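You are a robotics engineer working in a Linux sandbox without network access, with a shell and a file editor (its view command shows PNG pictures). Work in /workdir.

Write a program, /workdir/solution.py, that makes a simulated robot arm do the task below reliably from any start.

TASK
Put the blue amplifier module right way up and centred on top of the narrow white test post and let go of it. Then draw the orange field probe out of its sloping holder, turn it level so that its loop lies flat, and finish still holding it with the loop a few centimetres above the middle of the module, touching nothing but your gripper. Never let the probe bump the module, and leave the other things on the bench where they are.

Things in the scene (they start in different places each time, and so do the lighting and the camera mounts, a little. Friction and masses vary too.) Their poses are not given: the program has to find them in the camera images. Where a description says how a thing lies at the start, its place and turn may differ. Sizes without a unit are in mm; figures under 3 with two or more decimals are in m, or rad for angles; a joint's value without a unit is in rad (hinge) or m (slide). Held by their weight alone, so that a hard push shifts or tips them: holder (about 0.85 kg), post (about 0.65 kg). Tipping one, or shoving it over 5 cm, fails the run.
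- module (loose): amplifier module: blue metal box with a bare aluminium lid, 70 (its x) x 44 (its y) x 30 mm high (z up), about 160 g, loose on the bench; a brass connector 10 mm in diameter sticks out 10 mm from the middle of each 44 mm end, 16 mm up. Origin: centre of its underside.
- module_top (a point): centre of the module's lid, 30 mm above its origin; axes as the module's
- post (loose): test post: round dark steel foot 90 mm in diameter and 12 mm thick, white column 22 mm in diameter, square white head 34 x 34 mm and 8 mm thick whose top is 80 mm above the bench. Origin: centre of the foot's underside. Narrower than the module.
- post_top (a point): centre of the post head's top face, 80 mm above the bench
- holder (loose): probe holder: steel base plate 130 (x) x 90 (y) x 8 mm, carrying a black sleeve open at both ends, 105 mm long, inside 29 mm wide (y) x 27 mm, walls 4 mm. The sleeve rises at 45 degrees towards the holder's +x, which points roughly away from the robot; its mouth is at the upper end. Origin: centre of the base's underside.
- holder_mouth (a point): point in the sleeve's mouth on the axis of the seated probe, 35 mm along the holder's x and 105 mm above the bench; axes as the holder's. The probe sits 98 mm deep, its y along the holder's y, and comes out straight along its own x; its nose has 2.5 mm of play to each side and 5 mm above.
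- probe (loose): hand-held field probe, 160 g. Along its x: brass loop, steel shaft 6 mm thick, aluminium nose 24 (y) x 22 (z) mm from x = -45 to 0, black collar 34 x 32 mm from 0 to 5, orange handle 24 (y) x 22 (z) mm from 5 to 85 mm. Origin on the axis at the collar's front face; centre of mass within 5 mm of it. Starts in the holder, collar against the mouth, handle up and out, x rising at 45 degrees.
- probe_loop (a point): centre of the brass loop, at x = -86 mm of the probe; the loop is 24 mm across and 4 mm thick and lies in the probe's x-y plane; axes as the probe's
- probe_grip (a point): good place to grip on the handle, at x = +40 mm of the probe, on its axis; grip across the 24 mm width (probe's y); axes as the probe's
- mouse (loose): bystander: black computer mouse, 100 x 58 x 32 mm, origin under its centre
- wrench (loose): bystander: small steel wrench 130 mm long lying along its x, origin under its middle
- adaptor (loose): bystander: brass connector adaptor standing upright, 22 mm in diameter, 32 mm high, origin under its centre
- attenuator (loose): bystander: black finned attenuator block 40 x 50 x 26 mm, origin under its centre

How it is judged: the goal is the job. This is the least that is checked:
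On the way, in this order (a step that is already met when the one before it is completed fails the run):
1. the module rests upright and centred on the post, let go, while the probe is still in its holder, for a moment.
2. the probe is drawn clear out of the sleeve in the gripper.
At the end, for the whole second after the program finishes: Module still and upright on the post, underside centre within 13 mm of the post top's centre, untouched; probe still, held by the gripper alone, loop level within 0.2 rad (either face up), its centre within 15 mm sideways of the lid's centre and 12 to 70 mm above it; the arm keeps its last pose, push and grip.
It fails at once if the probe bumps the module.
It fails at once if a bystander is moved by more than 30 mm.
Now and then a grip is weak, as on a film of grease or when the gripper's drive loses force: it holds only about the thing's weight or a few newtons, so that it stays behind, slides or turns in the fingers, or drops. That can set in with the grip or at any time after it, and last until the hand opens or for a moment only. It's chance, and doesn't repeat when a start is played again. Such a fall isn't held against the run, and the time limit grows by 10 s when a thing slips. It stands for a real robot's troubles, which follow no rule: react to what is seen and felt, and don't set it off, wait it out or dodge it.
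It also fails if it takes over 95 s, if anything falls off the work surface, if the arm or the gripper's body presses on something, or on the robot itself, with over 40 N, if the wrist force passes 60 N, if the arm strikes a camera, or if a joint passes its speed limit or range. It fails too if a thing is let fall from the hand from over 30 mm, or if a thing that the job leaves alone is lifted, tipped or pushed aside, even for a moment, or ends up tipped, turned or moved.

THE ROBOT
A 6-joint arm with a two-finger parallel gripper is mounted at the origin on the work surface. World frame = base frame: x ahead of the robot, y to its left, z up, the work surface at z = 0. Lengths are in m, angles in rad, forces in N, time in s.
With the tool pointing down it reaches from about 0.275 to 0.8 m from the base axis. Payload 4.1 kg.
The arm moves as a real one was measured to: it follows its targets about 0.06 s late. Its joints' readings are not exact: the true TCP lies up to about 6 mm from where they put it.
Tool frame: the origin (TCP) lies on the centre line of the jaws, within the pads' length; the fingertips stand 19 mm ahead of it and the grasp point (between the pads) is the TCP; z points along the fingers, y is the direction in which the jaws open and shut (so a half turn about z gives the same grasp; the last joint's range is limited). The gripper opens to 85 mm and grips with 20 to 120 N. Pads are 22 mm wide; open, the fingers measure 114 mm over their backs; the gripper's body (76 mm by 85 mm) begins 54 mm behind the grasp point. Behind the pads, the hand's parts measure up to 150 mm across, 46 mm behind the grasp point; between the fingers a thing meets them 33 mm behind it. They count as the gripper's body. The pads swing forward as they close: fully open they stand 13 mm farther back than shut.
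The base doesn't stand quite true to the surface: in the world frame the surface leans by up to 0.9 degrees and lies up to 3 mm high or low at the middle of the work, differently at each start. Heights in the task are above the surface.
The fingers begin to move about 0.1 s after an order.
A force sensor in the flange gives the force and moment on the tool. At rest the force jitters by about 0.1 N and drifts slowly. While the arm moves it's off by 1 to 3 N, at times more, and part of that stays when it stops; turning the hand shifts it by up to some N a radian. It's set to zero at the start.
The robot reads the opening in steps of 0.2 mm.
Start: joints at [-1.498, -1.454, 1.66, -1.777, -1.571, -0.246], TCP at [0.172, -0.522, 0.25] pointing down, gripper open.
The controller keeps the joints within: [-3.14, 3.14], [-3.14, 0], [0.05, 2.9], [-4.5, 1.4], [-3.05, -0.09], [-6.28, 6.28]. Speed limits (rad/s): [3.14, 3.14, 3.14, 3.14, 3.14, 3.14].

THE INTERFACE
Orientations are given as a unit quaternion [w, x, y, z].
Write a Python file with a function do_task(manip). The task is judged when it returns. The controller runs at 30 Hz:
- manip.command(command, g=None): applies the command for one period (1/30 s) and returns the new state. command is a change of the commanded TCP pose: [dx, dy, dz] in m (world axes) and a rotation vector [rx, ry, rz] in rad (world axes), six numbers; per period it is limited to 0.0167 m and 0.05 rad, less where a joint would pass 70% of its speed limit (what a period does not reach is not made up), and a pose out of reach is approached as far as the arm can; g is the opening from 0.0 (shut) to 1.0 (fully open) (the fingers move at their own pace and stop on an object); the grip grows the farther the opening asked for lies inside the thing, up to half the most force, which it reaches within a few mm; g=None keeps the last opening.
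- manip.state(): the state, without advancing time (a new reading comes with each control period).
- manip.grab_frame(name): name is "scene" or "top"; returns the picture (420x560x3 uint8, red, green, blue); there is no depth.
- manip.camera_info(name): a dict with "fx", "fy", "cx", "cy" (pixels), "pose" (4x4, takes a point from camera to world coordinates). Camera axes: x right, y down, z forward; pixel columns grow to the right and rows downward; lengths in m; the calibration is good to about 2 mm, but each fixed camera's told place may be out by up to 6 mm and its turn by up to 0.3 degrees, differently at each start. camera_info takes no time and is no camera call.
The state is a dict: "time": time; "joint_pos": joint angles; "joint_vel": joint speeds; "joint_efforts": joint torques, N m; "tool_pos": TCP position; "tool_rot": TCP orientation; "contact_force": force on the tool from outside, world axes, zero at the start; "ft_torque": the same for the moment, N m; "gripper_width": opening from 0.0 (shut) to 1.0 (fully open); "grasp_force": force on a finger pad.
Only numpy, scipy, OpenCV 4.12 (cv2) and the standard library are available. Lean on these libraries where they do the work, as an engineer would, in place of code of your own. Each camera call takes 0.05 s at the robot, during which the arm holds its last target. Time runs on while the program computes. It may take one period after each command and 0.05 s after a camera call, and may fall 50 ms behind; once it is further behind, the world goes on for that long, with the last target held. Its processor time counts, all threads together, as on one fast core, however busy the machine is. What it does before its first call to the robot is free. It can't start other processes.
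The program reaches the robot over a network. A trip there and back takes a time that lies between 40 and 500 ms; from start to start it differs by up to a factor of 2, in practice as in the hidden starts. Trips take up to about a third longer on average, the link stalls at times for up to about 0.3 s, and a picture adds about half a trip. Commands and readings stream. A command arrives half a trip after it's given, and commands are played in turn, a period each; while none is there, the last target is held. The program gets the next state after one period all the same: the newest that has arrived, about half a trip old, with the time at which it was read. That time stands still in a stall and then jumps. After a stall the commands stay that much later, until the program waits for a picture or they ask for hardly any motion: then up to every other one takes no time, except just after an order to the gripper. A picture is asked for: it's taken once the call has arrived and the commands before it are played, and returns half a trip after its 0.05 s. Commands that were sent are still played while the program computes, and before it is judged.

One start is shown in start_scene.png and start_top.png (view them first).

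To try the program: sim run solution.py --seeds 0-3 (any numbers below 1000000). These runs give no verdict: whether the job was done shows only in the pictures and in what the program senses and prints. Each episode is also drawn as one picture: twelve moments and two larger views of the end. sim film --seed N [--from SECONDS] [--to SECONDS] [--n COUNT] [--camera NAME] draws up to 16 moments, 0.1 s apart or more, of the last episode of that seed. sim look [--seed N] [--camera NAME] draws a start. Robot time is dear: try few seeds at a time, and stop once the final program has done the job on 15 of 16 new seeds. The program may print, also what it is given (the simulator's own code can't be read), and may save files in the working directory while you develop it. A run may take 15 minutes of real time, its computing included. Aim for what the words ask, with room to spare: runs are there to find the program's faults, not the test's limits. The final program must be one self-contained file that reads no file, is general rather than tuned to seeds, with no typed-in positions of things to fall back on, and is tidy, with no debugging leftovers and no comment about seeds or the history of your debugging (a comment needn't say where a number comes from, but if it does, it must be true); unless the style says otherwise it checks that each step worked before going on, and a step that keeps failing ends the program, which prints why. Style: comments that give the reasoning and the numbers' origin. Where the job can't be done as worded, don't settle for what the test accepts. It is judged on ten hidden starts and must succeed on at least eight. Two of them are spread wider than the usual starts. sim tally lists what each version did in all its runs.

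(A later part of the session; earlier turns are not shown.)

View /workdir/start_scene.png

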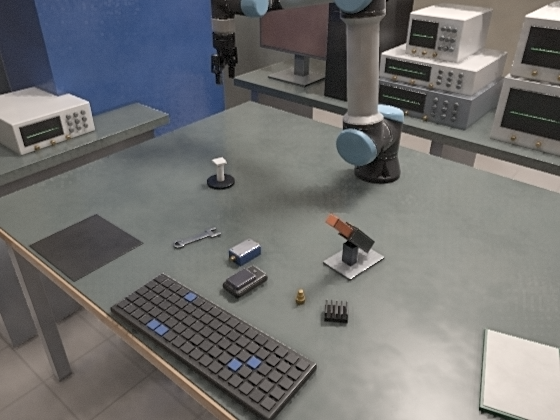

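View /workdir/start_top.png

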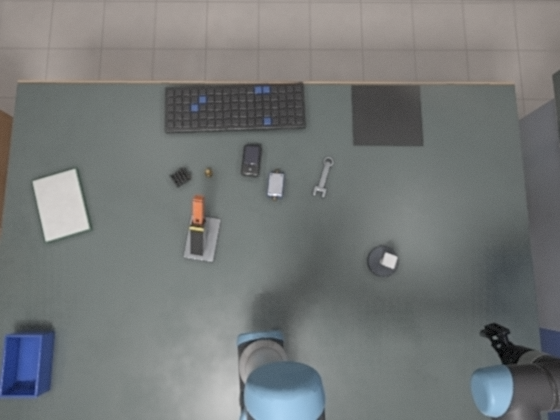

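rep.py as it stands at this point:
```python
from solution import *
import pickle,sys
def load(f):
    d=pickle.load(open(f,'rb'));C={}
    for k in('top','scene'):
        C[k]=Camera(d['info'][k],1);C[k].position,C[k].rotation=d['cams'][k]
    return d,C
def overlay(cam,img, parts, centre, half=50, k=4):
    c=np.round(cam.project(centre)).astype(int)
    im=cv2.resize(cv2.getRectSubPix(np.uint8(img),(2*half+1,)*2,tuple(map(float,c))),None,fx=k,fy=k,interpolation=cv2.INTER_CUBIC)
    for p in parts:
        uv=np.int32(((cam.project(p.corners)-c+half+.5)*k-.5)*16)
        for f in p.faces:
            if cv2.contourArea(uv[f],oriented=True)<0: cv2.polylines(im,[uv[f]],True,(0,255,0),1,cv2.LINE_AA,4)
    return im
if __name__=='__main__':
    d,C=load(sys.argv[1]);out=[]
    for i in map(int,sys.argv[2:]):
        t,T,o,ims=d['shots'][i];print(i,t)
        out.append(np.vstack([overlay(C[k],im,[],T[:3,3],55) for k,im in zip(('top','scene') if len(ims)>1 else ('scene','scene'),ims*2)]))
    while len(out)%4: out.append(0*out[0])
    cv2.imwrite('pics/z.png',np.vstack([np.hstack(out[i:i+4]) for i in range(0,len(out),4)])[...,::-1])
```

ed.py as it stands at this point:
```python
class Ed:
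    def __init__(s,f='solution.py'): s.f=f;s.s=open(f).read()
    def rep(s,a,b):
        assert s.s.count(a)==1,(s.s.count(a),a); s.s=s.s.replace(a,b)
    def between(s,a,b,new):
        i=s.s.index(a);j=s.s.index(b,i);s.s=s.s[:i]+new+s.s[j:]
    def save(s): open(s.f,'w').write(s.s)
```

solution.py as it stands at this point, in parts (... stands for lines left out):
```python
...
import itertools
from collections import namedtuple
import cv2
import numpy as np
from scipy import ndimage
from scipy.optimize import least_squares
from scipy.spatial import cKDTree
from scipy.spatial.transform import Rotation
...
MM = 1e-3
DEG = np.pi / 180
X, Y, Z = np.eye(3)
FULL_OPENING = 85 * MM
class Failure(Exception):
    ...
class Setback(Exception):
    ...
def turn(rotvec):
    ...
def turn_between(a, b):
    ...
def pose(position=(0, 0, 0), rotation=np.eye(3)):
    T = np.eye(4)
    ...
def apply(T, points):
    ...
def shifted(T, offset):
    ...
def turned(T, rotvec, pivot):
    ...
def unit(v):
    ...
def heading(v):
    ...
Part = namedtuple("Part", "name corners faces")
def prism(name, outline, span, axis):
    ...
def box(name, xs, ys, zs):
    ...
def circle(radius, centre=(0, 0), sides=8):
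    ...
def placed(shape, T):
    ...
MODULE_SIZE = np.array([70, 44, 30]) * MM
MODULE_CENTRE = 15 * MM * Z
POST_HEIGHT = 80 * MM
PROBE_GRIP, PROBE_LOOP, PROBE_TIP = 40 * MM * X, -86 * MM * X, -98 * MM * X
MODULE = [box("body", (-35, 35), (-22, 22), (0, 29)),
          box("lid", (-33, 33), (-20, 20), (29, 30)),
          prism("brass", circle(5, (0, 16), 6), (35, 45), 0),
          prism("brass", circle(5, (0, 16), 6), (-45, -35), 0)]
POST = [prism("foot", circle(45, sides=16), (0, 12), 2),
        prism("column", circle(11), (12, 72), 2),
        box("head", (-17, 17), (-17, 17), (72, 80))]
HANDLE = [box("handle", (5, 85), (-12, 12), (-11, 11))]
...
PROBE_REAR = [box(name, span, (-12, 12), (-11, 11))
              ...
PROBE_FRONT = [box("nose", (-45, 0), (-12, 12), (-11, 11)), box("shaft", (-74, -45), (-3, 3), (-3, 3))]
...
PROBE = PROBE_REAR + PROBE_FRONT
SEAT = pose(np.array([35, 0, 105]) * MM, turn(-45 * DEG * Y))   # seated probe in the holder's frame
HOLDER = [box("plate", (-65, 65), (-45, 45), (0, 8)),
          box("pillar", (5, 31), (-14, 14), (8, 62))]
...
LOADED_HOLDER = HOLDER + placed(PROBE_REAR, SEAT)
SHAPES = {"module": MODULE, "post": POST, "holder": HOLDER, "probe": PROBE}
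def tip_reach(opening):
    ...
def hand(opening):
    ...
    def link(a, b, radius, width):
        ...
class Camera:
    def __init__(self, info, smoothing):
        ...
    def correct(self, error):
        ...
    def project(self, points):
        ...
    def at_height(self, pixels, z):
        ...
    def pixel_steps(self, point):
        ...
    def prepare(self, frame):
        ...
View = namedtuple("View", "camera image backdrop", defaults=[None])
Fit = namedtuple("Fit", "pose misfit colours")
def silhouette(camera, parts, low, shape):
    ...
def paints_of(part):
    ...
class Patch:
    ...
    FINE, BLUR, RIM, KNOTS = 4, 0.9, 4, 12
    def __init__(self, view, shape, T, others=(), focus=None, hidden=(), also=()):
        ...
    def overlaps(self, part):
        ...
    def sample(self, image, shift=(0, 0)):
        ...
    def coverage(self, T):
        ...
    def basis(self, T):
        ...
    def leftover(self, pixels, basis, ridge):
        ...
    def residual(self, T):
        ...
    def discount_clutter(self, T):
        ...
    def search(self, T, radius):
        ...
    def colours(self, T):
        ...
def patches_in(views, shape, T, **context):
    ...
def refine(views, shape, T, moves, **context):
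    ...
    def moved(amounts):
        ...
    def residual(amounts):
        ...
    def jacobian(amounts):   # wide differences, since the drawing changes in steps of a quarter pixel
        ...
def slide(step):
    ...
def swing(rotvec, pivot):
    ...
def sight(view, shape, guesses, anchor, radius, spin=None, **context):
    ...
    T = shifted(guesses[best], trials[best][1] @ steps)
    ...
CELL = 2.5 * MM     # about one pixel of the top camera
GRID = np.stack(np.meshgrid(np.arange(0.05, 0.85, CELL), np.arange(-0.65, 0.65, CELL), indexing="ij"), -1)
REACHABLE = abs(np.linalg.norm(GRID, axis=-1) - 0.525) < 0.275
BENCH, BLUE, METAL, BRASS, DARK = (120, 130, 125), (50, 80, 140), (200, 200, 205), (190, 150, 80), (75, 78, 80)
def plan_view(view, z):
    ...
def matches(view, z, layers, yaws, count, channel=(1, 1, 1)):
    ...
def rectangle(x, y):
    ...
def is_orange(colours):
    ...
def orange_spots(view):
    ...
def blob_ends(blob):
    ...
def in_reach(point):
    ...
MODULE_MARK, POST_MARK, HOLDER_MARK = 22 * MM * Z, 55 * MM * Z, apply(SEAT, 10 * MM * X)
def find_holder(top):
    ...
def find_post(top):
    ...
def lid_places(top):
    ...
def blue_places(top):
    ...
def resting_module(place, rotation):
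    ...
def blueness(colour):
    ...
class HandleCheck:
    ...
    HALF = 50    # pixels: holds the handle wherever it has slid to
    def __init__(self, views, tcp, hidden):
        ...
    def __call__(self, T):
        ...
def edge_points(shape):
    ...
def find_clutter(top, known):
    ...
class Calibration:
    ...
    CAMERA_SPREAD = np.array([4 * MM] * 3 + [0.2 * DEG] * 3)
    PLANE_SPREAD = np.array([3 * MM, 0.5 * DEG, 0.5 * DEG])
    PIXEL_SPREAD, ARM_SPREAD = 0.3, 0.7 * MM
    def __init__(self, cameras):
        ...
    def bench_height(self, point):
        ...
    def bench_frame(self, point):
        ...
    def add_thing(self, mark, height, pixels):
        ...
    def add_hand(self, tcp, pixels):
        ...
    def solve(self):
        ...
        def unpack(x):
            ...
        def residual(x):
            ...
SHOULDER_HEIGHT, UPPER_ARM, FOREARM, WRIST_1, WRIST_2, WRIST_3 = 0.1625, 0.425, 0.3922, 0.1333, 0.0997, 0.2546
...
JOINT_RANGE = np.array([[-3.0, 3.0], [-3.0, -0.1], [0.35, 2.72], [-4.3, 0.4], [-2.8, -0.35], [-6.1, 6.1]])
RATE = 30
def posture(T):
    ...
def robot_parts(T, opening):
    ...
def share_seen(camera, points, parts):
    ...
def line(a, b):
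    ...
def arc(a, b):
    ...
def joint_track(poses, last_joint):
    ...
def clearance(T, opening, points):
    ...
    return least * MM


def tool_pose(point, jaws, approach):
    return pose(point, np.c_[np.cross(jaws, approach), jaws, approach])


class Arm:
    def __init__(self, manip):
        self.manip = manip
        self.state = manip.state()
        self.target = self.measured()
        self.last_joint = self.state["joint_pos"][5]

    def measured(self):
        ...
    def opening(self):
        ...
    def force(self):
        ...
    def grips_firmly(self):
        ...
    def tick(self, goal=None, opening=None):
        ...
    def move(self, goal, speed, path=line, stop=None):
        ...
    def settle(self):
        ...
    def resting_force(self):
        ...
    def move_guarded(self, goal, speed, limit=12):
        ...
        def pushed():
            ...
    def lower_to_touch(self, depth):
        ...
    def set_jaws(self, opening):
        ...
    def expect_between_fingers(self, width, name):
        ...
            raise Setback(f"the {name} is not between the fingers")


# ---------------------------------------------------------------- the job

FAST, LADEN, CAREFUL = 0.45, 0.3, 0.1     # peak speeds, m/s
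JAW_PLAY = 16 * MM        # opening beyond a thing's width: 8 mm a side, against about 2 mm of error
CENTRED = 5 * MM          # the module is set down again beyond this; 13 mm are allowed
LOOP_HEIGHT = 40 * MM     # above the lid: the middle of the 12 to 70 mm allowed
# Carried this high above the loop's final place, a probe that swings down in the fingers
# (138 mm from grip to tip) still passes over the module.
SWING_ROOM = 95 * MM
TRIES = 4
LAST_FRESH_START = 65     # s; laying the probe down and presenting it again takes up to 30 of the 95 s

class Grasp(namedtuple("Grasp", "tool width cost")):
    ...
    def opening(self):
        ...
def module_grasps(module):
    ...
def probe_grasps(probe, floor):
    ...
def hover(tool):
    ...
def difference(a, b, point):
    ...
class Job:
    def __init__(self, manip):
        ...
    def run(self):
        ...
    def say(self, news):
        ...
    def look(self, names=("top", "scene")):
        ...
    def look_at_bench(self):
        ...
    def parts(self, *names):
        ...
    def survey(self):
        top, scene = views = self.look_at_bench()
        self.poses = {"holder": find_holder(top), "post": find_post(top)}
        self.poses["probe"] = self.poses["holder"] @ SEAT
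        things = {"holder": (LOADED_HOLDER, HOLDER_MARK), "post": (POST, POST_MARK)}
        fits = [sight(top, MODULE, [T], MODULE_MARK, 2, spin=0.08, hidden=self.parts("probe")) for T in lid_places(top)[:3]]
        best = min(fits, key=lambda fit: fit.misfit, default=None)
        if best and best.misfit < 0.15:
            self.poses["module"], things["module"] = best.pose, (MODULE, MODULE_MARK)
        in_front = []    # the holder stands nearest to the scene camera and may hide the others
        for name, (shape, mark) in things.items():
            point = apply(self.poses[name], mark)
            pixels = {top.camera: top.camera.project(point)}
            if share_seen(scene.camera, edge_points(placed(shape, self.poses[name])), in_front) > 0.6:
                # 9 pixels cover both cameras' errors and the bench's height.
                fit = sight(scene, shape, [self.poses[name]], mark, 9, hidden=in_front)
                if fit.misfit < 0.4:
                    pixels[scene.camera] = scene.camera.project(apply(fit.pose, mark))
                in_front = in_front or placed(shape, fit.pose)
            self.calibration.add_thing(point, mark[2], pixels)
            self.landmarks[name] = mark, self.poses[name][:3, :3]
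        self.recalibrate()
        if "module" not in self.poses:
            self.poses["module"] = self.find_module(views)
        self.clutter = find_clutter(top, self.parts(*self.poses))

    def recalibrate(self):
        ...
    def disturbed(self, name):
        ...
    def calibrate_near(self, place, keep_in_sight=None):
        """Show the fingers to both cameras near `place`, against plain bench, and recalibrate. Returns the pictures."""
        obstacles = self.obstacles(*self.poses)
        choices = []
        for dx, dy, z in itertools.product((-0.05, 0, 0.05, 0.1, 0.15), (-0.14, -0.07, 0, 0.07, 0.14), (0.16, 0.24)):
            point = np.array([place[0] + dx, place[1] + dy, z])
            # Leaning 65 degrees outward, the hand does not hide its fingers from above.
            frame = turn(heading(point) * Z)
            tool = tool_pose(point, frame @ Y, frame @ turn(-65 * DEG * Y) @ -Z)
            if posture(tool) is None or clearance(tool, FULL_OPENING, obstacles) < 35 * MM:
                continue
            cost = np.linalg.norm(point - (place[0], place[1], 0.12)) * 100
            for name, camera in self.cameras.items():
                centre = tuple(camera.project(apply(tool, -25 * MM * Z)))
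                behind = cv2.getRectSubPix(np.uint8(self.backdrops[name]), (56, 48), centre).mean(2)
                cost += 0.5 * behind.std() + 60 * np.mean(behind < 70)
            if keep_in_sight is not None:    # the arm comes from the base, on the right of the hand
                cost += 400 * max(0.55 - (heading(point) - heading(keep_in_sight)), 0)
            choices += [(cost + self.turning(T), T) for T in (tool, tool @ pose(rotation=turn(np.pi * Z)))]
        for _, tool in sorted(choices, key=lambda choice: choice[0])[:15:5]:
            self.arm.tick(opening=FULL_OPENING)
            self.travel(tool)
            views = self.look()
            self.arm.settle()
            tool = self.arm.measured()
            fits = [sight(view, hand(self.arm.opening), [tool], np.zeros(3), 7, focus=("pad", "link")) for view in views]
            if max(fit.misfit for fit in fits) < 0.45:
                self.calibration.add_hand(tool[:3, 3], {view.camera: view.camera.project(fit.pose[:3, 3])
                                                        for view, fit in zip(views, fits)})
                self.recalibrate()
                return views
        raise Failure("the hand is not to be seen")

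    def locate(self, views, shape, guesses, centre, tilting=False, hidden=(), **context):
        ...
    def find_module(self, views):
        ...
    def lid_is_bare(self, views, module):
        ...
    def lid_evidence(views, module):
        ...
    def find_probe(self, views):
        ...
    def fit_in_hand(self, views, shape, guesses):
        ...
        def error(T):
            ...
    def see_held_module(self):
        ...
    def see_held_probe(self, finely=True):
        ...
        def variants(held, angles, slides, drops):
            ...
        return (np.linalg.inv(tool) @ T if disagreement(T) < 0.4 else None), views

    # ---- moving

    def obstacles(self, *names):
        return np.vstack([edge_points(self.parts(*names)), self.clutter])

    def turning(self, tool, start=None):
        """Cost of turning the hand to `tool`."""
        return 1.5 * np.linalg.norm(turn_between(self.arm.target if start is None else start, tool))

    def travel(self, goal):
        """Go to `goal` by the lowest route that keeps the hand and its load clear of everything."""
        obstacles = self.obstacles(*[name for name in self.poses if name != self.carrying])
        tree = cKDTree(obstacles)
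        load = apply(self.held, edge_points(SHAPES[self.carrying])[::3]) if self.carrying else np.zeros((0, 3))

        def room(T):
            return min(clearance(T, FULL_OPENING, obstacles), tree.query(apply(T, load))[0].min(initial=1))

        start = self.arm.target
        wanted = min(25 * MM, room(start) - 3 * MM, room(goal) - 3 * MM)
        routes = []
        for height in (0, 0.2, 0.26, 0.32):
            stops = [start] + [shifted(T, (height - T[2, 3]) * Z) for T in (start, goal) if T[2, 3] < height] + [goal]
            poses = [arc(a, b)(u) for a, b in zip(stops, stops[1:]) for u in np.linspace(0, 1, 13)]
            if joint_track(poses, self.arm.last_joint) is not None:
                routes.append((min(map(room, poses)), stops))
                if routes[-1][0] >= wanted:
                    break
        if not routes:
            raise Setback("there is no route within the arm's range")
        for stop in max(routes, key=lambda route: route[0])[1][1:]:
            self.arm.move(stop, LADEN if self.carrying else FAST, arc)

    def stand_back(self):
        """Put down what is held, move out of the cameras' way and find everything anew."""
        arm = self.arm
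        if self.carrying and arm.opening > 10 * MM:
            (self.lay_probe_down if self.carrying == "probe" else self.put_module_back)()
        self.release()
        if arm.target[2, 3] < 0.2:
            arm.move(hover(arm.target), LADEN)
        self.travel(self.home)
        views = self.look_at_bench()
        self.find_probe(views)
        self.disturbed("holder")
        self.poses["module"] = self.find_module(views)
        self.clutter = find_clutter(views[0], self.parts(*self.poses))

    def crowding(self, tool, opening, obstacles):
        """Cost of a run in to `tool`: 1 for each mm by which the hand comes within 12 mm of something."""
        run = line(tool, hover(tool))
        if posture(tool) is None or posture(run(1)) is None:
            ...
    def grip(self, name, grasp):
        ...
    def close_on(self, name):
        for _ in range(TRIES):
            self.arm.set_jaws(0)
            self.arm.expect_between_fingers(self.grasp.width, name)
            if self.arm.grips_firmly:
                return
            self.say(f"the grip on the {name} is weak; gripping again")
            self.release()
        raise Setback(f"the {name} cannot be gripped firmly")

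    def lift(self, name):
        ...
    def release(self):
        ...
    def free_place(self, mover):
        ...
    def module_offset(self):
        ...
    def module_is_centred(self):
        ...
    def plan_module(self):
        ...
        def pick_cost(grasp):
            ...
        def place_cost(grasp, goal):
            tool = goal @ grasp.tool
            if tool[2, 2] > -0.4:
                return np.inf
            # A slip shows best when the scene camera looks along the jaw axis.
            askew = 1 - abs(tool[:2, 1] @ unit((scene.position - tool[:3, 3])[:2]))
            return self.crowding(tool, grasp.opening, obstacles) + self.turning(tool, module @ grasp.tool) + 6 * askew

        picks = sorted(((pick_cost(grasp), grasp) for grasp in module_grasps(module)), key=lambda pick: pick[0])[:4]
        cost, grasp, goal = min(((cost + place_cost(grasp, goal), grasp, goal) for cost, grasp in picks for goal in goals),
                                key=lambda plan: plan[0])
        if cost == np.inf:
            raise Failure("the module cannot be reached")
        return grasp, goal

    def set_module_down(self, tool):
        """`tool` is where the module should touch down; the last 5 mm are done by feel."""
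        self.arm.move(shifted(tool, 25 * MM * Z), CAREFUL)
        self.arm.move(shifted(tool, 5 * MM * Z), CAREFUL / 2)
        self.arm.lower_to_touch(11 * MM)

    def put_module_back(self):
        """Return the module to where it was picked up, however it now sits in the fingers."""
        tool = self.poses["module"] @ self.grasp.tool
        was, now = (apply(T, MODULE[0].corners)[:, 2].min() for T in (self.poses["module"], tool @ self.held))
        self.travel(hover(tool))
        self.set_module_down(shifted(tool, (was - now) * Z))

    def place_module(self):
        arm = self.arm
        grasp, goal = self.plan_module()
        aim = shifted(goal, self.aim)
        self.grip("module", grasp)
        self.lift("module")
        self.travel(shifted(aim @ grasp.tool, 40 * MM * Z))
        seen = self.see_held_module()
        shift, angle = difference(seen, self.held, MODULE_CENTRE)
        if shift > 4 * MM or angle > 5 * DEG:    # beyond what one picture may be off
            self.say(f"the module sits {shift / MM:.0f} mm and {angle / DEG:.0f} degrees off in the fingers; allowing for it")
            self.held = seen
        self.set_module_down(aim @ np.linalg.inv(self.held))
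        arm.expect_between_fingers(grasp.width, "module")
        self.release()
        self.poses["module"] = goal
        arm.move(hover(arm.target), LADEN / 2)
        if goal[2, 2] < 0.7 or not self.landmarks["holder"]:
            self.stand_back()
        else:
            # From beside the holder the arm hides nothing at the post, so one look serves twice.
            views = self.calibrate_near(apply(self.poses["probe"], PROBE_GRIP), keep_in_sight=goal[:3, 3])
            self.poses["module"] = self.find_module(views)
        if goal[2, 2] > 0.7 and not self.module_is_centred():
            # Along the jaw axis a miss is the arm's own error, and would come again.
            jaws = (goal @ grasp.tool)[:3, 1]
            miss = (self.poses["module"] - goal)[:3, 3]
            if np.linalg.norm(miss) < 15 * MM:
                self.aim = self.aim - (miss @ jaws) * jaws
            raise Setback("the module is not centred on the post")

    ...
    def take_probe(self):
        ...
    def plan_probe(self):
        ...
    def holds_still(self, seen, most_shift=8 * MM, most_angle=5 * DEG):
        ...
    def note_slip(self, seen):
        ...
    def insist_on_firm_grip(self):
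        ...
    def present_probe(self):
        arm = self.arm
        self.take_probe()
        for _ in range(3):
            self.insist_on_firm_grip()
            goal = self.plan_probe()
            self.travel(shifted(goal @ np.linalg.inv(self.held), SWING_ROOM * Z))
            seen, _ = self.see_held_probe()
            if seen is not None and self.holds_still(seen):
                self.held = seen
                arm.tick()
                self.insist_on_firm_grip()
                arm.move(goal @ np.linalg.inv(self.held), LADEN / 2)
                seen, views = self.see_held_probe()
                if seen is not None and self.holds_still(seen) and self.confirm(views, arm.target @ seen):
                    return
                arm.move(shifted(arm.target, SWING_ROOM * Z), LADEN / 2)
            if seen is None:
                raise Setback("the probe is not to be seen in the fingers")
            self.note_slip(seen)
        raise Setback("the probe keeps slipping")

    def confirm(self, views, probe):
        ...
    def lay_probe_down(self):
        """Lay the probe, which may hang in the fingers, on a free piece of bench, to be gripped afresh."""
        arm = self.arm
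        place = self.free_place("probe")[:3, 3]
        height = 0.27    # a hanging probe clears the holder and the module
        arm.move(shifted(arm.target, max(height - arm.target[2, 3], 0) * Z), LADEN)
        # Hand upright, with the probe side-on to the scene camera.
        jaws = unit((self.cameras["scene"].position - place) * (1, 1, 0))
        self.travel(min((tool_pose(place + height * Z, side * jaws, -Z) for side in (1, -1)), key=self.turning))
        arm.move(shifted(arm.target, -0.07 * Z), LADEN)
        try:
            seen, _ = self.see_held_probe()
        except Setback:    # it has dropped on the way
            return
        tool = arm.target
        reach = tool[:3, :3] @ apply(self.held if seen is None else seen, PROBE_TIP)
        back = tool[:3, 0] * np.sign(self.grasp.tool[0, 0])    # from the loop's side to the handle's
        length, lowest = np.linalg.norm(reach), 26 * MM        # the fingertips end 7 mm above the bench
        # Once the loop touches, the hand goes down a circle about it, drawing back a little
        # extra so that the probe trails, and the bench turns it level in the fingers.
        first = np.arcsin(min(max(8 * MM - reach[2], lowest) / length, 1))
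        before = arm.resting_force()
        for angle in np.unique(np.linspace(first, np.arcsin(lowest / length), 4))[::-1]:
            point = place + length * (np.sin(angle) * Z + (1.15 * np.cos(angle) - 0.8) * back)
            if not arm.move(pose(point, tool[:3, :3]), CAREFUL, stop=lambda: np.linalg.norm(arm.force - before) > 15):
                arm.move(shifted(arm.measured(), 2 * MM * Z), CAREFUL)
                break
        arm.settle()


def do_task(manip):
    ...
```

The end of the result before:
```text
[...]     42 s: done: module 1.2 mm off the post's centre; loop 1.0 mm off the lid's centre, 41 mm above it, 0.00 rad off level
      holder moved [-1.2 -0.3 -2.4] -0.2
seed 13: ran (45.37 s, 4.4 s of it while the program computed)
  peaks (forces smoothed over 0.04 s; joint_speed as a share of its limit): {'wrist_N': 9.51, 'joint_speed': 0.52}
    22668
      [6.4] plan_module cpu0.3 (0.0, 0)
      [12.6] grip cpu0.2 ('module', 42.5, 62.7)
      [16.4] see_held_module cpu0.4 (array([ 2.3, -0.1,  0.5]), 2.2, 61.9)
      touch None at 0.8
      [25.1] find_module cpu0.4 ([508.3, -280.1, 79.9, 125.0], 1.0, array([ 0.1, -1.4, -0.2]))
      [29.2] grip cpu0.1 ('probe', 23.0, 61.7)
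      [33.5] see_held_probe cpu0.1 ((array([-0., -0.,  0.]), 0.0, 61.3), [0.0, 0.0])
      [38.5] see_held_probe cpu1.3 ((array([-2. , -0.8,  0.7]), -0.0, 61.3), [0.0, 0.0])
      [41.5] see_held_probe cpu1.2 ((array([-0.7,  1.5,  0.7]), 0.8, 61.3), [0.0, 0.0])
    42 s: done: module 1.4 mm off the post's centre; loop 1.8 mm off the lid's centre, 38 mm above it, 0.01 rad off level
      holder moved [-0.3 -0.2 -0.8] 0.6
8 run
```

```bash
cd /workdir; cat > tail3.py <<'E'

_F=dict(n=0,done=False,job=None)
_ji=Job.__init__
def _jj(self,m): _ji(self,m);_F['job']=self
Job.__init__=_jj
_tk=Arm.tick
def _tf(self,goal=None,opening=None):
    j=_F['job']
    if j and j.carrying==WHAT and not _F['done'] and goal is not None and j.arm.state['time']>0:
        _F['n']+=1
        if _F['n']==AT: opening=OPEN*MM;print('  INJECT',self.state['time'],self.target[:3,3].round(2))
        if _F['n']==AT+LAST: opening=0;_F['done']=True
        if _F['n']==AT and LAST>900: _F['done']=True
    _tk(self,goal,opening)
Arm.tick=_tf
E
mk(){ cat solution.py tail.py tail3.py > $1.py; echo "WHAT,AT,OPEN,LAST=$2" >> $1.py; }
mk fa "'probe',45,32,8"; mk fb "'probe',5,32,8"; mk fc "'probe',40,23.7,999"; mk fd "'module',85,55,8"
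F='survey|plan_probe|calibrate_near|printed|touch'
(sim run fa.py --seeds 20 | grep -vE "$F" >a.txt; sim run fb.py --seeds 21 | grep -vE "$F" >b.txt; sim run fc.py --seeds 22 | grep -vE "$F" > c.txt; sim run fd.py --seeds 23 | grep -vE "$F" > d.txt); cat a.txt b.txt c.txt d.txt
```

```text
seed 20: ran (92.73 s, 8.39 s of it while the program computed)
  peaks (forces smoothed over 0.04 s; joint_speed as a share of its limit): {'wrist_N': 10.17, 'joint_speed': 0.52}
    28663
      [6.2] plan_module cpu0.3 (0.0, 0)
      [11.9] grip cpu0.2 ('module', 42.7, 62.7)
    14 s: the module is not between the fingers
      [17.7] find_probe cpu0.7 (True, [487.0, 229.5, 102.0, -18.0], array([ 0.71, -0.01,  0.7 ]))
      [17.7] find_module cpu1.6 ([430.8, -58.7, -0.8, 102.4], 1.0, array([-136.6,  279.6,  -82.9]))
      [17.7] plan_module cpu0.3 (0.0, 0)
      [25.0] grip cpu0.2 ('module', 42.7, 62.0)
      [29.1] see_held_module cpu0.3 (array([-0.6,  0.4, -1.1]), 0.5, 61.0)
      [36.1] find_probe cpu0.6 (True, [487.0, 229.3, 102.0, -18.1], array([ 0.71, -0.01,  0.7 ]))
      [36.1] find_module cpu0.4 ([564.6, -339.7, 83.2, 123.3], 1.0, array([-2.9, -1.4,  1.1]))
      [42.7] grip cpu0.2 ('probe', 23.2, 60.5)
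    43 s: the grip on the probe has weakened; gripping again
    48 s: the probe is not between the fingers
      [53.5] find_probe cpu0.5 (True, [487.0, 229.3, 102.0, -18.1], array([ 0.71, -0.01,  0.7 ]))
      [53.5] find_module cpu0.4 ([564.6, -339.7, 83.2, 123.3], 1.0, array([-2.9, -1.4,  1.1]))
      [60.0] grip cpu0.2 ('probe', 23.2, 60.5)
      [64.0] see_held_probe cpu0.1 ((array([0., 0., 0.]), 0.0, 60.0), [0.0, 0.0])
      INJECT 65.6417 [0.68 0.01 0.23]
    69 s: the probe is not between the fingers
      [72.5] find_probe cpu3.4 (False, [704.9, 52.6, 18.7, 7.4], array([ 0.02, -0.01,  1.  ]))
      [72.5] find_module cpu0.4 ([564.6, -339.9, 83.1, 123.4], 1.0, array([-2.8, -1.6,  1.1]))
      [81.8] grip cpu0.2 ('probe', 21.1, 60.5)
      [87.0] see_held_probe cpu0.8 ((array([-0.7, -0.5, -0.1]), 0.1, 60.0), [0.0, 0.0])
      [89.5] see_held_probe cpu1.0 ((array([ 0.6, -0.4, -0.4]), 1.1, 60.1), [0.02, 0.01])
    90 s: done: module 3.2 mm off the post's centre; loop 0.8 mm off the lid's centre, 39 mm above it, 0.02 rad off level
      holder moved [-0.1 -0.1  0.1] -0.1
seed 20 drawn, picture: /workdir/pics/film_44_20.png
1 run
seed 21: ran (51.75 s, 6.67 s of it while the program computed)
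  peaks (forces smoothed over 0.04 s; joint_speed as a share of its limit): {'wrist_N': 8.74, 'joint_speed': 0.52}
    30178
      [5.2] plan_module cpu0.4 (0.0, 0)
      [11.1] grip cpu0.2 ('module', 42.7, 62.7)
      [14.5] see_held_module cpu0.4 (array([ 4.6, -0.5,  0.8]), 1.2, 61.9)
    14 s: the module sits 4 mm and 1 degrees off in the fingers; allowing for it
      [24.3] find_module cpu0.4 ([622.1, -164.6, 83.6, 129.4], 1.0, array([1.9, 2.7, 1.3]))
      [28.6] grip cpu0.1 ('probe', 23.0, 61.5)
      [32.6] see_held_probe cpu0.1 ((array([ 0., -0.,  0.]), 0.0, 61.0), [0.01, 0.01])
      INJECT 32.875 [0.57 0.22 0.22]
    36 s: the probe is not between the fingers
      [43.0] find_probe cpu4.3 (False, [592.4, 199.5, 14.9, -37.5], array([-0.  , -0.07,  1.  ]))
      [43.0] find_module cpu0.4 ([622.0, -164.5, 83.3, 129.8], 1.0, array([1.8, 2.8, 1. ]))
    45 s: there is no route within the arm's range
      [45.9] find_probe cpu3.8 (False, [592.2, 199.4, 14.8, -37.6], array([-0.  , -0.09,  1.  ]))
      [45.9] find_module cpu0.4 ([622.0, -164.5, 83.5, 129.3], 1.0, array([1.7, 2.7, 1.2]))
    47 s: there is no route within the arm's range
      [48.7] find_probe cpu3.8 (False, [592.2, 199.3, 14.7, -37.6], array([-0.  , -0.09,  1.  ]))
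      [48.7] find_module cpu0.3 ([621.9, -164.4, 83.4, 129.6], 1.0, array([1.7, 2.8, 1.1]))
    50 s: there is no route within the arm's range
    stopped: present_probe failed 4 times: there is no route within the arm's range
seed 21 drawn, picture: /workdir/pics/film_45_21.png
1 run
seed 22: ran (59.97 s, 7.59 s of it while the program computed)
  peaks (forces smoothed over 0.04 s; joint_speed as a share of its limit): {'wrist_N': 11.67, 'joint_speed': 0.54}
    31360
      [5.1] plan_module cpu0.3 (0.0, 0)
      [10.8] grip cpu0.2 ('module', 42.5, 63.5)
      [13.6] see_held_module cpu0.5 (array([-0.6, -0.2,  1.9]), -1.7, 62.7)
      [21.6] find_module cpu0.4 ([458.9, -234.9, 79.7, 158.6], 1.0, array([-0.3,  1.1, -1. ]))
      [25.7] grip cpu0.2 ('probe', 22.9, 61.8)
      [29.4] see_held_probe cpu0.0 ((array([-0., -0., -0.]), -0.0, 61.1), [0.02, 0.02])
      INJECT 30.9 [0.64 0.03 0.23]
      [33.6] see_held_probe cpu1.4 ((array([-3.3, -1.5,  5.4]), 1.3, 9.7), [0.08, 0.0])
    34 s: the grip on the probe has weakened
      [37.0] see_held_probe cpu0.9 ((array([-0.8, -0.8, -1.7]), -0.6, 9.6), [0.0, 0.0])
      [40.9] lay_probe_down cpu1.1 
      [44.0] find_probe cpu3.6 (False, [412.7, -429.5, 13.2, -39.6], array([ 0.18, -0.03,  0.98]))
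      [44.0] find_module cpu0.4 ([458.9, -234.9, 79.6, 158.8], 1.0, array([-0.3,  1.1, -1.1]))
      [50.7] grip cpu0.1 ('probe', 22.7, 62.0)
      [54.4] see_held_probe cpu1.0 ((array([ 1.1, -1.7, -2.5]), -2.8, 61.3), [0.0, 0.0])
      [57.0] see_held_probe cpu0.6 ((array([-0.5, -0.1,  0.6]), 0.8, 61.3), [0.0, 0.0])
    57 s: done: module 1.1 mm off the post's centre; loop 0.2 mm off the lid's centre, 38 mm above it, 0.01 rad off level
      holder moved [ 0.2 -0.   0.1] 0.0
seed 22 drawn, picture: /workdir/pics/film_46_22.png
1 run
seed 23: stopped at 18.04 s: the force at the wrist passed 60 N (18.04 s, 1.83 s of it while the program computed)
  peaks (forces smoothed over 0.04 s; joint_speed as a share of its limit): {'wrist_N': 62.84, 'joint_speed': 0.45}
    32699
      [6.4] plan_module cpu0.4 (0.0, 0)
      [13.1] grip cpu0.2 ('module', 42.5, 63.1)
      [16.8] see_held_module cpu0.4 (array([-1.9,  0.2,  0.9]), -1.0, 62.2)
      INJECT 17.1583 [ 0.55 -0.17  0.14]
seed 23 drawn, picture: /workdir/pics/film_47_23.png
1 run
```

```bash
cd /workdir; cat > t14.py <<'E'
from rep import *
import types
np.set_printoptions(suppress=True,linewidth=200,legacy='1.25',precision=2)
d,C=load('d3/r30178.pkl');P=d['poses'];home=d['shots'][0][1]
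j=Job.__new__(Job);j.poses=P;j.clutter=d['clutter'];j.arm=types.SimpleNamespace(target=home)
ob=j.obstacles('module','post','holder');pr=P['probe']
G=probe_grasps(pr,0.002)
for g in G: print(round(g.cost,1),round(j.crowding(pr@g.tool,g.opening,ob),1),round(j.turning(pr@g.tool),1),(pr@g.tool)[:3,2],(pr@g.tool)[:3,3],None if posture(pr@g.tool) is None else posture(pr@g.tool)[0])
print(d['log'][-1][1]['joint_pos'])
E
python3 t14.py
```

View /workdir/pics/film_45_21.png

```text
0.0 0.3 3.8 [-0.06 -0.07 -1.  ] [0.62 0.18 0.03] [ 0.09 -0.98  1.6  -2.12 -1.64 -2.39]
1.7 0.3 3.8 [-0.06 -0.07 -1.  ] [0.62 0.18 0.03] [ 0.1  -0.99  1.62 -2.13 -1.63 -2.38]
2.5 0 3.8 [-0.06 -0.07 -1.  ] [0.64 0.17 0.03] [ 0.08 -0.97  1.57 -2.11 -1.64 -2.41]
5.0 9.3 3.8 [-0.06 -0.07 -1.  ] [0.65 0.16 0.03] [ 0.06 -0.95  1.54 -2.1  -1.64 -2.42]
2.5 3.3 3.8 [ 0.22 -0.27 -0.94] [0.62 0.18 0.03] [ 0.2  -1.02  1.79 -2.5  -1.89 -2.33]
4.2 0 3.8 [ 0.22 -0.27 -0.94] [0.61 0.19 0.03] [ 0.21 -1.03  1.8  -2.51 -1.89 -2.32]
5.0 5.3 3.8 [ 0.22 -0.27 -0.94] [0.63 0.17 0.03] [ 0.18 -1.01  1.76 -2.5  -1.88 -2.35]
7.5 6.4 3.8 [ 0.22 -0.27 -0.94] [0.64 0.16 0.03] [ 0.16 -0.99  1.74 -2.5  -1.88 -2.37]
2.5 0 3.9 [-0.32  0.14 -0.93] [0.63 0.17 0.03] [ 0.   -0.87  1.36 -1.73 -1.43 -2.49]
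4.2 0 3.9 [-0.32  0.14 -0.93] [0.62 0.18 0.03] [ 0.01 -0.89  1.39 -1.74 -1.42 -2.48]
5.0 3.8 3.9 [-0.32  0.14 -0.93] [0.64 0.16 0.03] [-0.01 -0.85  1.33 -1.71 -1.43 -2.5 ]
7.5 11.0 3.9 [-0.32  0.14 -0.93] [0.65 0.15 0.03] [-0.02 -0.83  1.28 -1.69 -1.43 -2.51]
0.0 0.3 0.9 [-0.06 -0.07 -1.  ] [0.62 0.18 0.03] [ 0.09 -0.98  1.6  -2.12 -1.64  0.75]
1.7 0.3 0.9 [-0.06 -0.07 -1.  ] [0.62 0.18 0.03] [ 0.1  -0.99  1.62 -2.13 -1.63  0.76]
2.5 0 0.9 [-0.06 -0.07 -1.  ] [0.64 0.17 0.03] [ 0.08 -0.97  1.57 -2.11 -1.64  0.74]
5.0 9.3 0.9 [-0.06 -0.07 -1.  ] [0.65 0.16 0.03] [ 0.06 -0.95  1.54 -2.1  -1.64  0.72]
2.5 3.3 1.1 [ 0.22 -0.27 -0.94] [0.62 0.18 0.03] [ 0.2  -1.02  1.79 -2.5  -1.89  0.81]
4.2 0 1.1 [ 0.22 -0.27 -0.94] [0.61 0.19 0.03] [ 0.21 -1.03  1.8  -2.51 -1.89  0.82]
5.0 5.3 1.1 [ 0.22 -0.27 -0.94] [0.63 0.17 0.03] [ 0.18 -1.01  1.76 -2.5  -1.88  0.79]
7.5 6.4 1.1 [ 0.22 -0.27 -0.94] [0.64 0.16 0.03] [ 0.16 -0.99  1.74 -2.5  -1.88  0.77]
2.5 0 1.0 [-0.32  0.14 -0.93] [0.63 0.17 0.03] [ 0.   -0.87  1.36 -1.73 -1.43  0.65]
4.2 0 1.0 [-0.32  0.14 -0.93] [0.62 0.18 0.03] [ 0.01 -0.89  1.39 -1.74 -1.42  0.66]
5.0 3.8 1.0 [-0.32  0.14 -0.93] [0.64 0.16 0.03] [-0.01 -0.85  1.33 -1.71 -1.43  0.64]
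7.5 11.0 1.0 [-0.32  0.14 -0.93] [0.65 0.15 0.03] [-0.02 -0.83  1.28 -1.69 -1.43  0.63]
[-1.5  -1.45  1.66 -1.78 -1.57  6.04]
```

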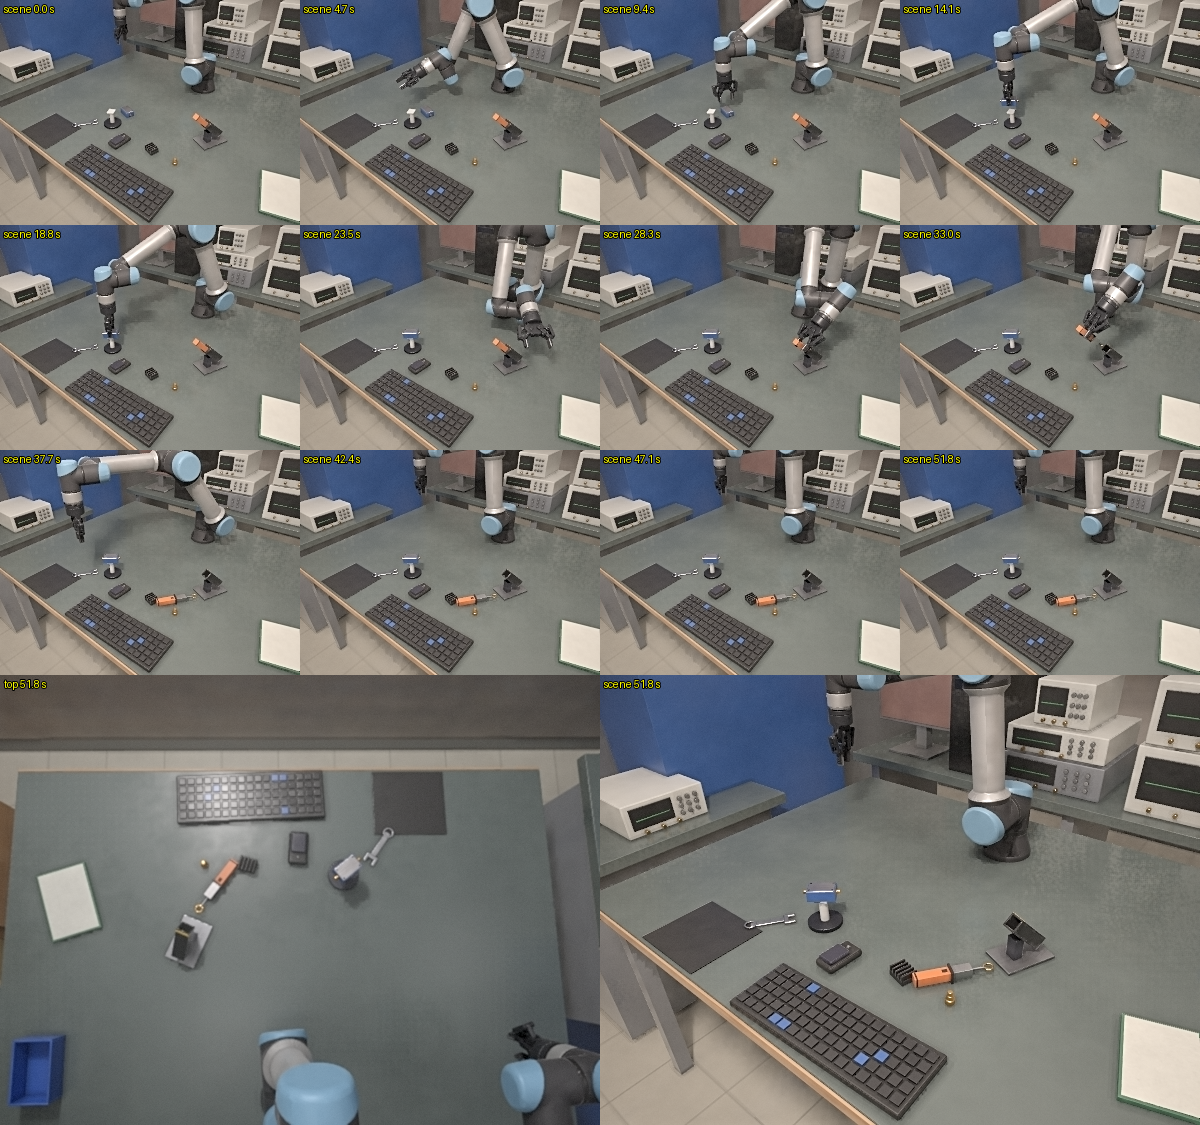

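```bash
cd /workdir; python3 - <<'E'
from ed import Ed
e=Ed()
e.between("    def turning(self","    def travel",'''    def turning(self, *tools):
        """Cost of turning the hand through these poses, and of winding the last joint towards its limit."""
        poses = [self.arm.target, *tools]
        track = joint_track([arc(a, b)(u) for a, b in zip(poses, tools) for u in (0.5, 1)], self.arm.last_joint)
        if track is None:    # the direct way is barred, but travel() may find a higher one
            return 10
        swung = pose(rotation=turn((heading(poses[-1][:3, 3]) - heading(poses[-2][:3, 3])) * Z)) @ poses[-2]
        return 1.5 * np.linalg.norm(turn_between(swung, poses[-1])) + 4 * max(abs(track[-1, 5]) - 2.5, 0)

''')
e.rep("self.turning(tool, module @ grasp.tool)","self.turning(module @ grasp.tool, tool)")
e.rep('''            self.arm.move(stop, LADEN if self.carrying else FAST, arc)
''','''            if not self.carrying:
                self.arm.move(stop, FAST, arc)
            elif not self.arm.move(stop, LADEN, arc, stop=lambda: self.arm.opening < 10 * MM):
                raise Setback(f"the {self.carrying} has dropped")
''')
e.rep("        for stop in max(routes","        for waypoint in max(routes");e.s=e.s.replace("self.arm.move(stop, ","self.arm.move(waypoint, ")
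e.between("        if self.carrying and arm.opening > 10","        self.poses[\"module\"] = self.find_module(views)\n        self.clutter",'''        if self.carrying and arm.opening > 10 * MM:
            try:
                (self.lay_probe_down if self.carrying == "probe" else self.put_module_back)()
            except Setback:
                if arm.opening > 10 * MM:    # else it has dropped on the way
                    raise
        self.release()
        if arm.target[2, 3] < 0.2:
            arm.move(hover(arm.target), LADEN)
        # The start pose is off to one side of the work; so is its mirror image, if that is nearer.
        swing_over = -2 * heading(self.home[:3, 3]) * (arm.target[1, 3] * self.home[1, 3] < 0)
        self.travel(min(either_way_round(pose(rotation=turn(swing_over * Z)) @ self.home), key=self.turning))
        views = self.look_at_bench()
        if not self.landmarks["holder"]:
            self.find_probe(views)
''')
e.rep('''        try:
            seen, _ = self.see_held_probe()
        except Setback:    # it has dropped on the way
            return
''','''        seen, _ = self.see_held_probe()
''')
e.rep('''class Arm:''','''def either_way_round(tool):
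    return tool, tool @ pose(rotation=turn(np.pi * Z))


class Arm:''')
e.rep("for T in (tool, tool @ pose(rotation=turn(np.pi * Z)))]","for T in either_way_round(tool)]")
e.rep("min((tool_pose(place + height * Z, side * jaws, -Z) for side in (1, -1)), key","min(either_way_round(tool_pose(place + height * Z, jaws, -Z)), key")
e.between("    def set_module_down","    def put_module_back",'''    def set_module_down(self, tool):
        """`tool` is where the module should touch down; the last 5 mm are done by feel."""
        arm = self.arm
        arm.tick()
        arm.expect_between_fingers(self.grasp.width, "module")
        arm.move(shifted(tool, 5 * MM * Z), CAREFUL)
        arm.lower_to_touch(11 * MM)

''')
e.rep('''        self.set_module_down(shifted(tool, (was - now) * Z))''','''        tool = shifted(tool, (was - now) * Z)
        self.arm.move(shifted(tool, LAST_STOP * Z), CAREFUL)
        self.arm.settle()
        self.set_module_down(tool)''')
e.between("        seen = self.see_held_module()","        self.release()\n        self.poses",'''        arm.move(shifted(aim @ grasp.tool, LAST_STOP * Z), CAREFUL)
        for _ in range(3):
            seen = self.see_held_module()
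            firm = arm.grips_firmly
            shift, angle = difference(seen, self.held, MODULE_CENTRE)
            if shift < 5 * MM and angle < 5 * DEG:    # what one picture may be off
                arm.tick()
                if arm.grips_firmly == firm:
                    break
            else:
                self.say(f"the module sits {shift / MM:.0f} mm and {angle / DEG:.0f} degrees off in the fingers")
                self.held = seen
                if angle > 40 * DEG:
                    raise Setback("the module has turned too far to be set down level")
                arm.move(shifted(aim @ np.linalg.inv(seen), max(LAST_STOP - shift, 10 * MM) * Z), CAREFUL)
        self.set_module_down(aim @ np.linalg.inv(self.held))
''')
e.rep("LOOP_HEIGHT =",'''# The module is last looked at from this high above its support. The fingers overlap it by 21 mm,
# so even if it has dropped and they have shut, they are still above it.
LAST_STOP = 25 * MM
LOOP_HEIGHT =''')
e.rep("CENTRED = 5 * MM ","CENTRED = 6 * MM ")
e.rep("lowest = np.linalg.norm(reach), 26 * MM        # the fingertips end 7 mm above the bench","lowest = np.linalg.norm(reach), 20 * MM\n        place = place + 6 * MM * Z    # margin; the fingertips, 19 mm ahead, end 7 mm above the bench")
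e.rep("max(8 * MM - reach[2], lowest)","max(-reach[2], lowest)")
e.save()
E
cat > tail4.py <<'E'

_pm=Job.plan_module
_N=[0]
def _plan(self):
    _N[0]+=1
    if _N[0]>1: return _pm(self)
    m=self.poses['module'];spot=self.free_place('module')[:3,3];ob=self.obstacles('post','holder','probe')
    G=[g for g in module_grasps(m@pose(rotation=turn(np.pi/2*X)))+module_grasps(m@pose(rotation=turn(-np.pi/2*X))) if (m@g.tool)[2,2]<-.4]
    goals=[resting_module(spot,turn(y*DEG*Z)@turn(r*X)) for y in range(0,360,30) for r in(np.pi/2,-np.pi/2)]
    return min(((g,goal) for g in G for goal in goals if (goal@g.tool)[2,2]<-.4),key=lambda p:self.crowding(m@p[0].tool,.085,ob)+self.crowding(p[1]@p[0].tool,.085,ob)+self.turning(m@p[0].tool,p[1]@p[0].tool))
Job.plan_module=_plan
E
mk(){ cat solution.py tail.py tail3.py > $1.py; echo "WHAT,AT,OPEN,LAST=$2" >> $1.py; }
mk fb "'probe',5,32,8"; mk fd "'module',65,55,8"; cat solution.py tail.py tail4.py > fe.py
F='survey|plan_probe|calibrate_near|printed|drawn'
sim run fb.py --seeds 21,24 | grep -vE "$F";  sim run fd.py --seeds 23,25 | grep -vE "$F"; sim run fe.py --seeds 26 | grep -vE "$F"
```

```text
seed 21: ran (57.63 s, 7.82 s of it while the program computed)
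  peaks (forces smoothed over 0.04 s; joint_speed as a share of its limit): {'wrist_N': 8.88, 'joint_speed': 0.52}
    1059
      [5.8] plan_module cpu0.5 (0.0, 0)
      [11.8] grip cpu0.2 ('module', 42.7, 62.7)
      [15.6] see_held_module cpu0.6 (array([ 3.9, -0.1, -0.1]), 0.4, 61.8)
      touch None at -0.7
      [24.2] find_module cpu0.4 ([625.3, -167.0, 84.3, 129.9], 1.0, array([5.2, 0.2, 1.7]))
      [28.8] grip cpu0.1 ('probe', 23.0, 61.5)
      [32.8] see_held_probe cpu0.2 ((array([-0.,  0., -0.]), 0.0, 61.1), [0.01, 0.01])
      INJECT 33.2333 [0.57 0.22 0.22]
    34 s: the probe has dropped
      [38.1] find_probe cpu4.3 (False, [581.6, 203.2, 15.2, -36.6], array([ 0.  , -0.11,  0.99]))
      [38.1] find_module cpu0.5 ([625.0, -167.2, 84.0, 129.8], 1.0, array([ 4.9, -0. ,  1.4]))
      [46.6] grip cpu0.2 ('probe', 22.7, 59.9)
      [51.9] see_held_probe cpu1.4 ((array([-0.3, -0.2,  1.3]), 1.2, 59.1), [0.0, 0.0])
      [54.4] see_held_probe cpu1.3 ((array([-0.1,  1.2,  0.9]), -0.1, 59.1), [0.0, 0.01])
    55 s: done: module 4.9 mm off the post's centre; loop 1.3 mm off the lid's centre, 39 mm above it, 0.00 rad off level
      holder moved [ 0.2 -0.   0. ] 0.1
seed 24: ran (82.75 s, 9.8 s of it while the program computed)
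  peaks (forces smoothed over 0.04 s; joint_speed as a share of its limit): {'wrist_N': 48.43, 'joint_speed': 0.55}
    1060
      [6.0] plan_module cpu0.5 (0.0, 0)
      [12.0] grip cpu0.2 ('module', 42.5, 64.4)
    14 s: the module is not between the fingers
      [18.2] find_module cpu1.3 ([426.9, -134.7, -7.0, 82.1], 1.0, array([  0.4,  -1.5, -87. ]))
      [18.2] plan_module cpu0.5 (7.2, 12.7)
    25 s: the module is not between the fingers
      [29.1] find_module cpu1.9 ([631.6, -143.7, -0.2, 97.8], 1.0, array([205.2, -10.5, -80.1]))
      [29.1] plan_module cpu0.5 (0.0, 0)
      [36.2] grip cpu0.2 ('module', 42.7, 64.3)
      [40.0] see_held_module cpu0.7 (array([ 0.2, -0. , -0.2]), 1.2, 63.5)
      touch None at -1.6
      [49.5] find_module cpu0.4 ([425.4, -130.8, 80.2, 116.9], 1.0, array([-0.4,  2.3, -0.4]))
      [54.0] grip cpu0.2 ('probe', 22.9, 61.8)
      [58.2] see_held_probe cpu0.1 ((array([0., 0., 0.]), 0.0, 61.2), [0.0, 0.0])
      INJECT 58.5583 [0.49 0.33 0.23]
    59 s: the probe has dropped
      [63.0] find_probe cpu3.7 (False, [483.7, 308.6, 22.0, 16.7], array([0.  , 0.04, 1.  ]))
      [63.0] find_module cpu0.4 ([425.5, -131.0, 80.1, 116.8], 1.0, array([-0.2,  2. , -0.4]))
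      [70.5] grip cpu0.2 ('probe', 22.6, 61.2)
      [76.5] see_held_probe cpu0.5 ((array([-1.6, -0.9,  3.1]), 2.3, 60.2), [0.03, 0.0])
      [78.8] see_held_probe cpu1.4 ((array([-0.3,  0.4, -0.3]), -0.3, 60.1), [0.0, 0.0])
    80 s: done: module 2.0 mm off the post's centre; loop 0.8 mm off the lid's centre, 41 mm above it, 0.00 rad off level
      holder moved [-4.7 -3.5 -3.4] -2.2
2 run
seed 23: ran (62.42 s, 7.43 s of it while the program computed)
  peaks (forces smoothed over 0.04 s; joint_speed as a share of its limit): {'wrist_N': 8.97, 'joint_speed': 0.49}
    3469
      [8.4] plan_module cpu0.6 (0.0, 0)
      [15.1] grip cpu0.2 ('module', 42.5, 63.5)
      INJECT 17.65 [ 0.52 -0.1   0.15]
    19 s: the module is not between the fingers
      [23.4] find_module cpu1.7 ([564.1, 13.5, 3.3, 69.8], 1.0, array([ 13.4, 185.8, -80.7]))
      [23.4] plan_module cpu0.6 (0.0, 0)
      [31.2] grip cpu0.2 ('module', 42.5, 64.7)
      [35.8] see_held_module cpu0.6 (array([ 1.2, -0.4,  0.1]), -0.2, 63.9)
      touch None at 1.3
      [43.7] find_module cpu0.6 ([548.9, -171.8, 84.3, 154.6], 1.0, array([-0.4,  0.1,  0.9]))
      [48.1] grip cpu0.2 ('probe', 23.0, 61.8)
      [52.5] see_held_probe cpu0.1 ((array([0., 0., 0.]), -0.0, 61.3), [0.01, 0.01])
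      [56.3] see_held_probe cpu1.2 ((array([-0.4, -0.9,  1.2]), -1.0, 61.3), [0.0, 0.03])
      [58.9] see_held_probe cpu1.4 ((array([-0.5,  3.5,  1.7]), 0.4, 61.3), [0.02, 0.02])
    60 s: done: module 0.4 mm off the post's centre; loop 3.6 mm off the lid's centre, 38 mm above it, 0.01 rad off level
      holder moved [-0.  -0.  -1.1] 0.6
seed 25: ran (51.23 s, 3.85 s of it while the program computed)
  peaks (forces smoothed over 0.04 s; joint_speed as a share of its limit): {'wrist_N': 7.75, 'joint_speed': 0.42}
    3468
      [6.6] plan_module cpu0.6 (0.0, 0)
      [13.3] grip cpu0.2 ('module', 42.5, 63.8)
      INJECT 15.8667 [ 0.54 -0.2   0.15]
    17 s: the module is not between the fingers
      [21.6] find_module cpu1.9 ([508.7, -261.9, 12.0, 119.7], 1.0, array([  2.3, -19. , -70.3]))
      [21.6] plan_module cpu0.5 (4.9, 3.0)
    28 s: the module is not between the fingers
      [32.4] find_module cpu2.0 ([509.9, -260.8, 10.3, 121.8], 1.0, array([  3.5, -17.9, -72. ]))
      [32.4] plan_module cpu0.5 (7.2, 1.4)
    39 s: the module is not between the fingers
      [43.5] find_module cpu1.5 ([509.5, -261.5, 11.4, 118.7], 1.0, array([  3.1, -18.6, -70.9]))
      [43.5] plan_module cpu0.5 (7.2, 0.9)
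    50 s: the module is not between the fingers
    stopped: place_module failed 4 times: the module is not between the fingers
2 run
seed 26: ran (68.28 s, 8.43 s of it while the program computed)
  peaks (forces smoothed over 0.04 s; joint_speed as a share of its limit): {'wrist_N': 34.58, 'joint_speed': 0.48}
    5517
      [13.2] grip cpu0.3 ('module', 67.8, 68.6)
      [18.1] see_held_module cpu0.4 (array([-5.7, -0.6,  1.3]), -1.3, 68.1)
    18 s: the module sits 6 mm and 1 degrees off in the fingers
      [19.1] see_held_module cpu0.5 (array([ 0. ,  0. , -0.4]), -1.3, 68.1)
      touch None at -2.3
      [29.4] find_module cpu1.8 ([371.3, -205.3, -4.7, 156.6], 0.98, array([ -5.2,  -6.2, -82.6]))
      [29.4] plan_module cpu0.4 (6.0, 12.3)
    32 s: a pose is out of the arm's range
      [35.2] find_module cpu2.0 ([373.1, -197.3, 1.6, 154.6], 0.93, array([ -3.4,   1.8, -76.3]))
      [35.2] plan_module cpu0.5 (6.0, 14.9)
    45 s: the hand met something in its way
      [48.1] find_module cpu3.1 ([390.4, -190.5, 2.8, 68.0], 0.97, array([ 13.9,   8.7, -75. ]))
      [48.1] plan_module cpu0.5 (4.9, 15.3)
    56 s: the module is not between the fingers
      [59.6] find_module cpu2.9 ([388.6, -189.6, 7.3, 71.7], 0.97, array([ 12.1,   9.6, -70.6]))
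      [59.6] plan_module cpu0.5 (4.9, 13.8)
    67 s: the module is not between the fingers
    stopped: place_module failed 4 times: the module is not between the fingers
1 run
```

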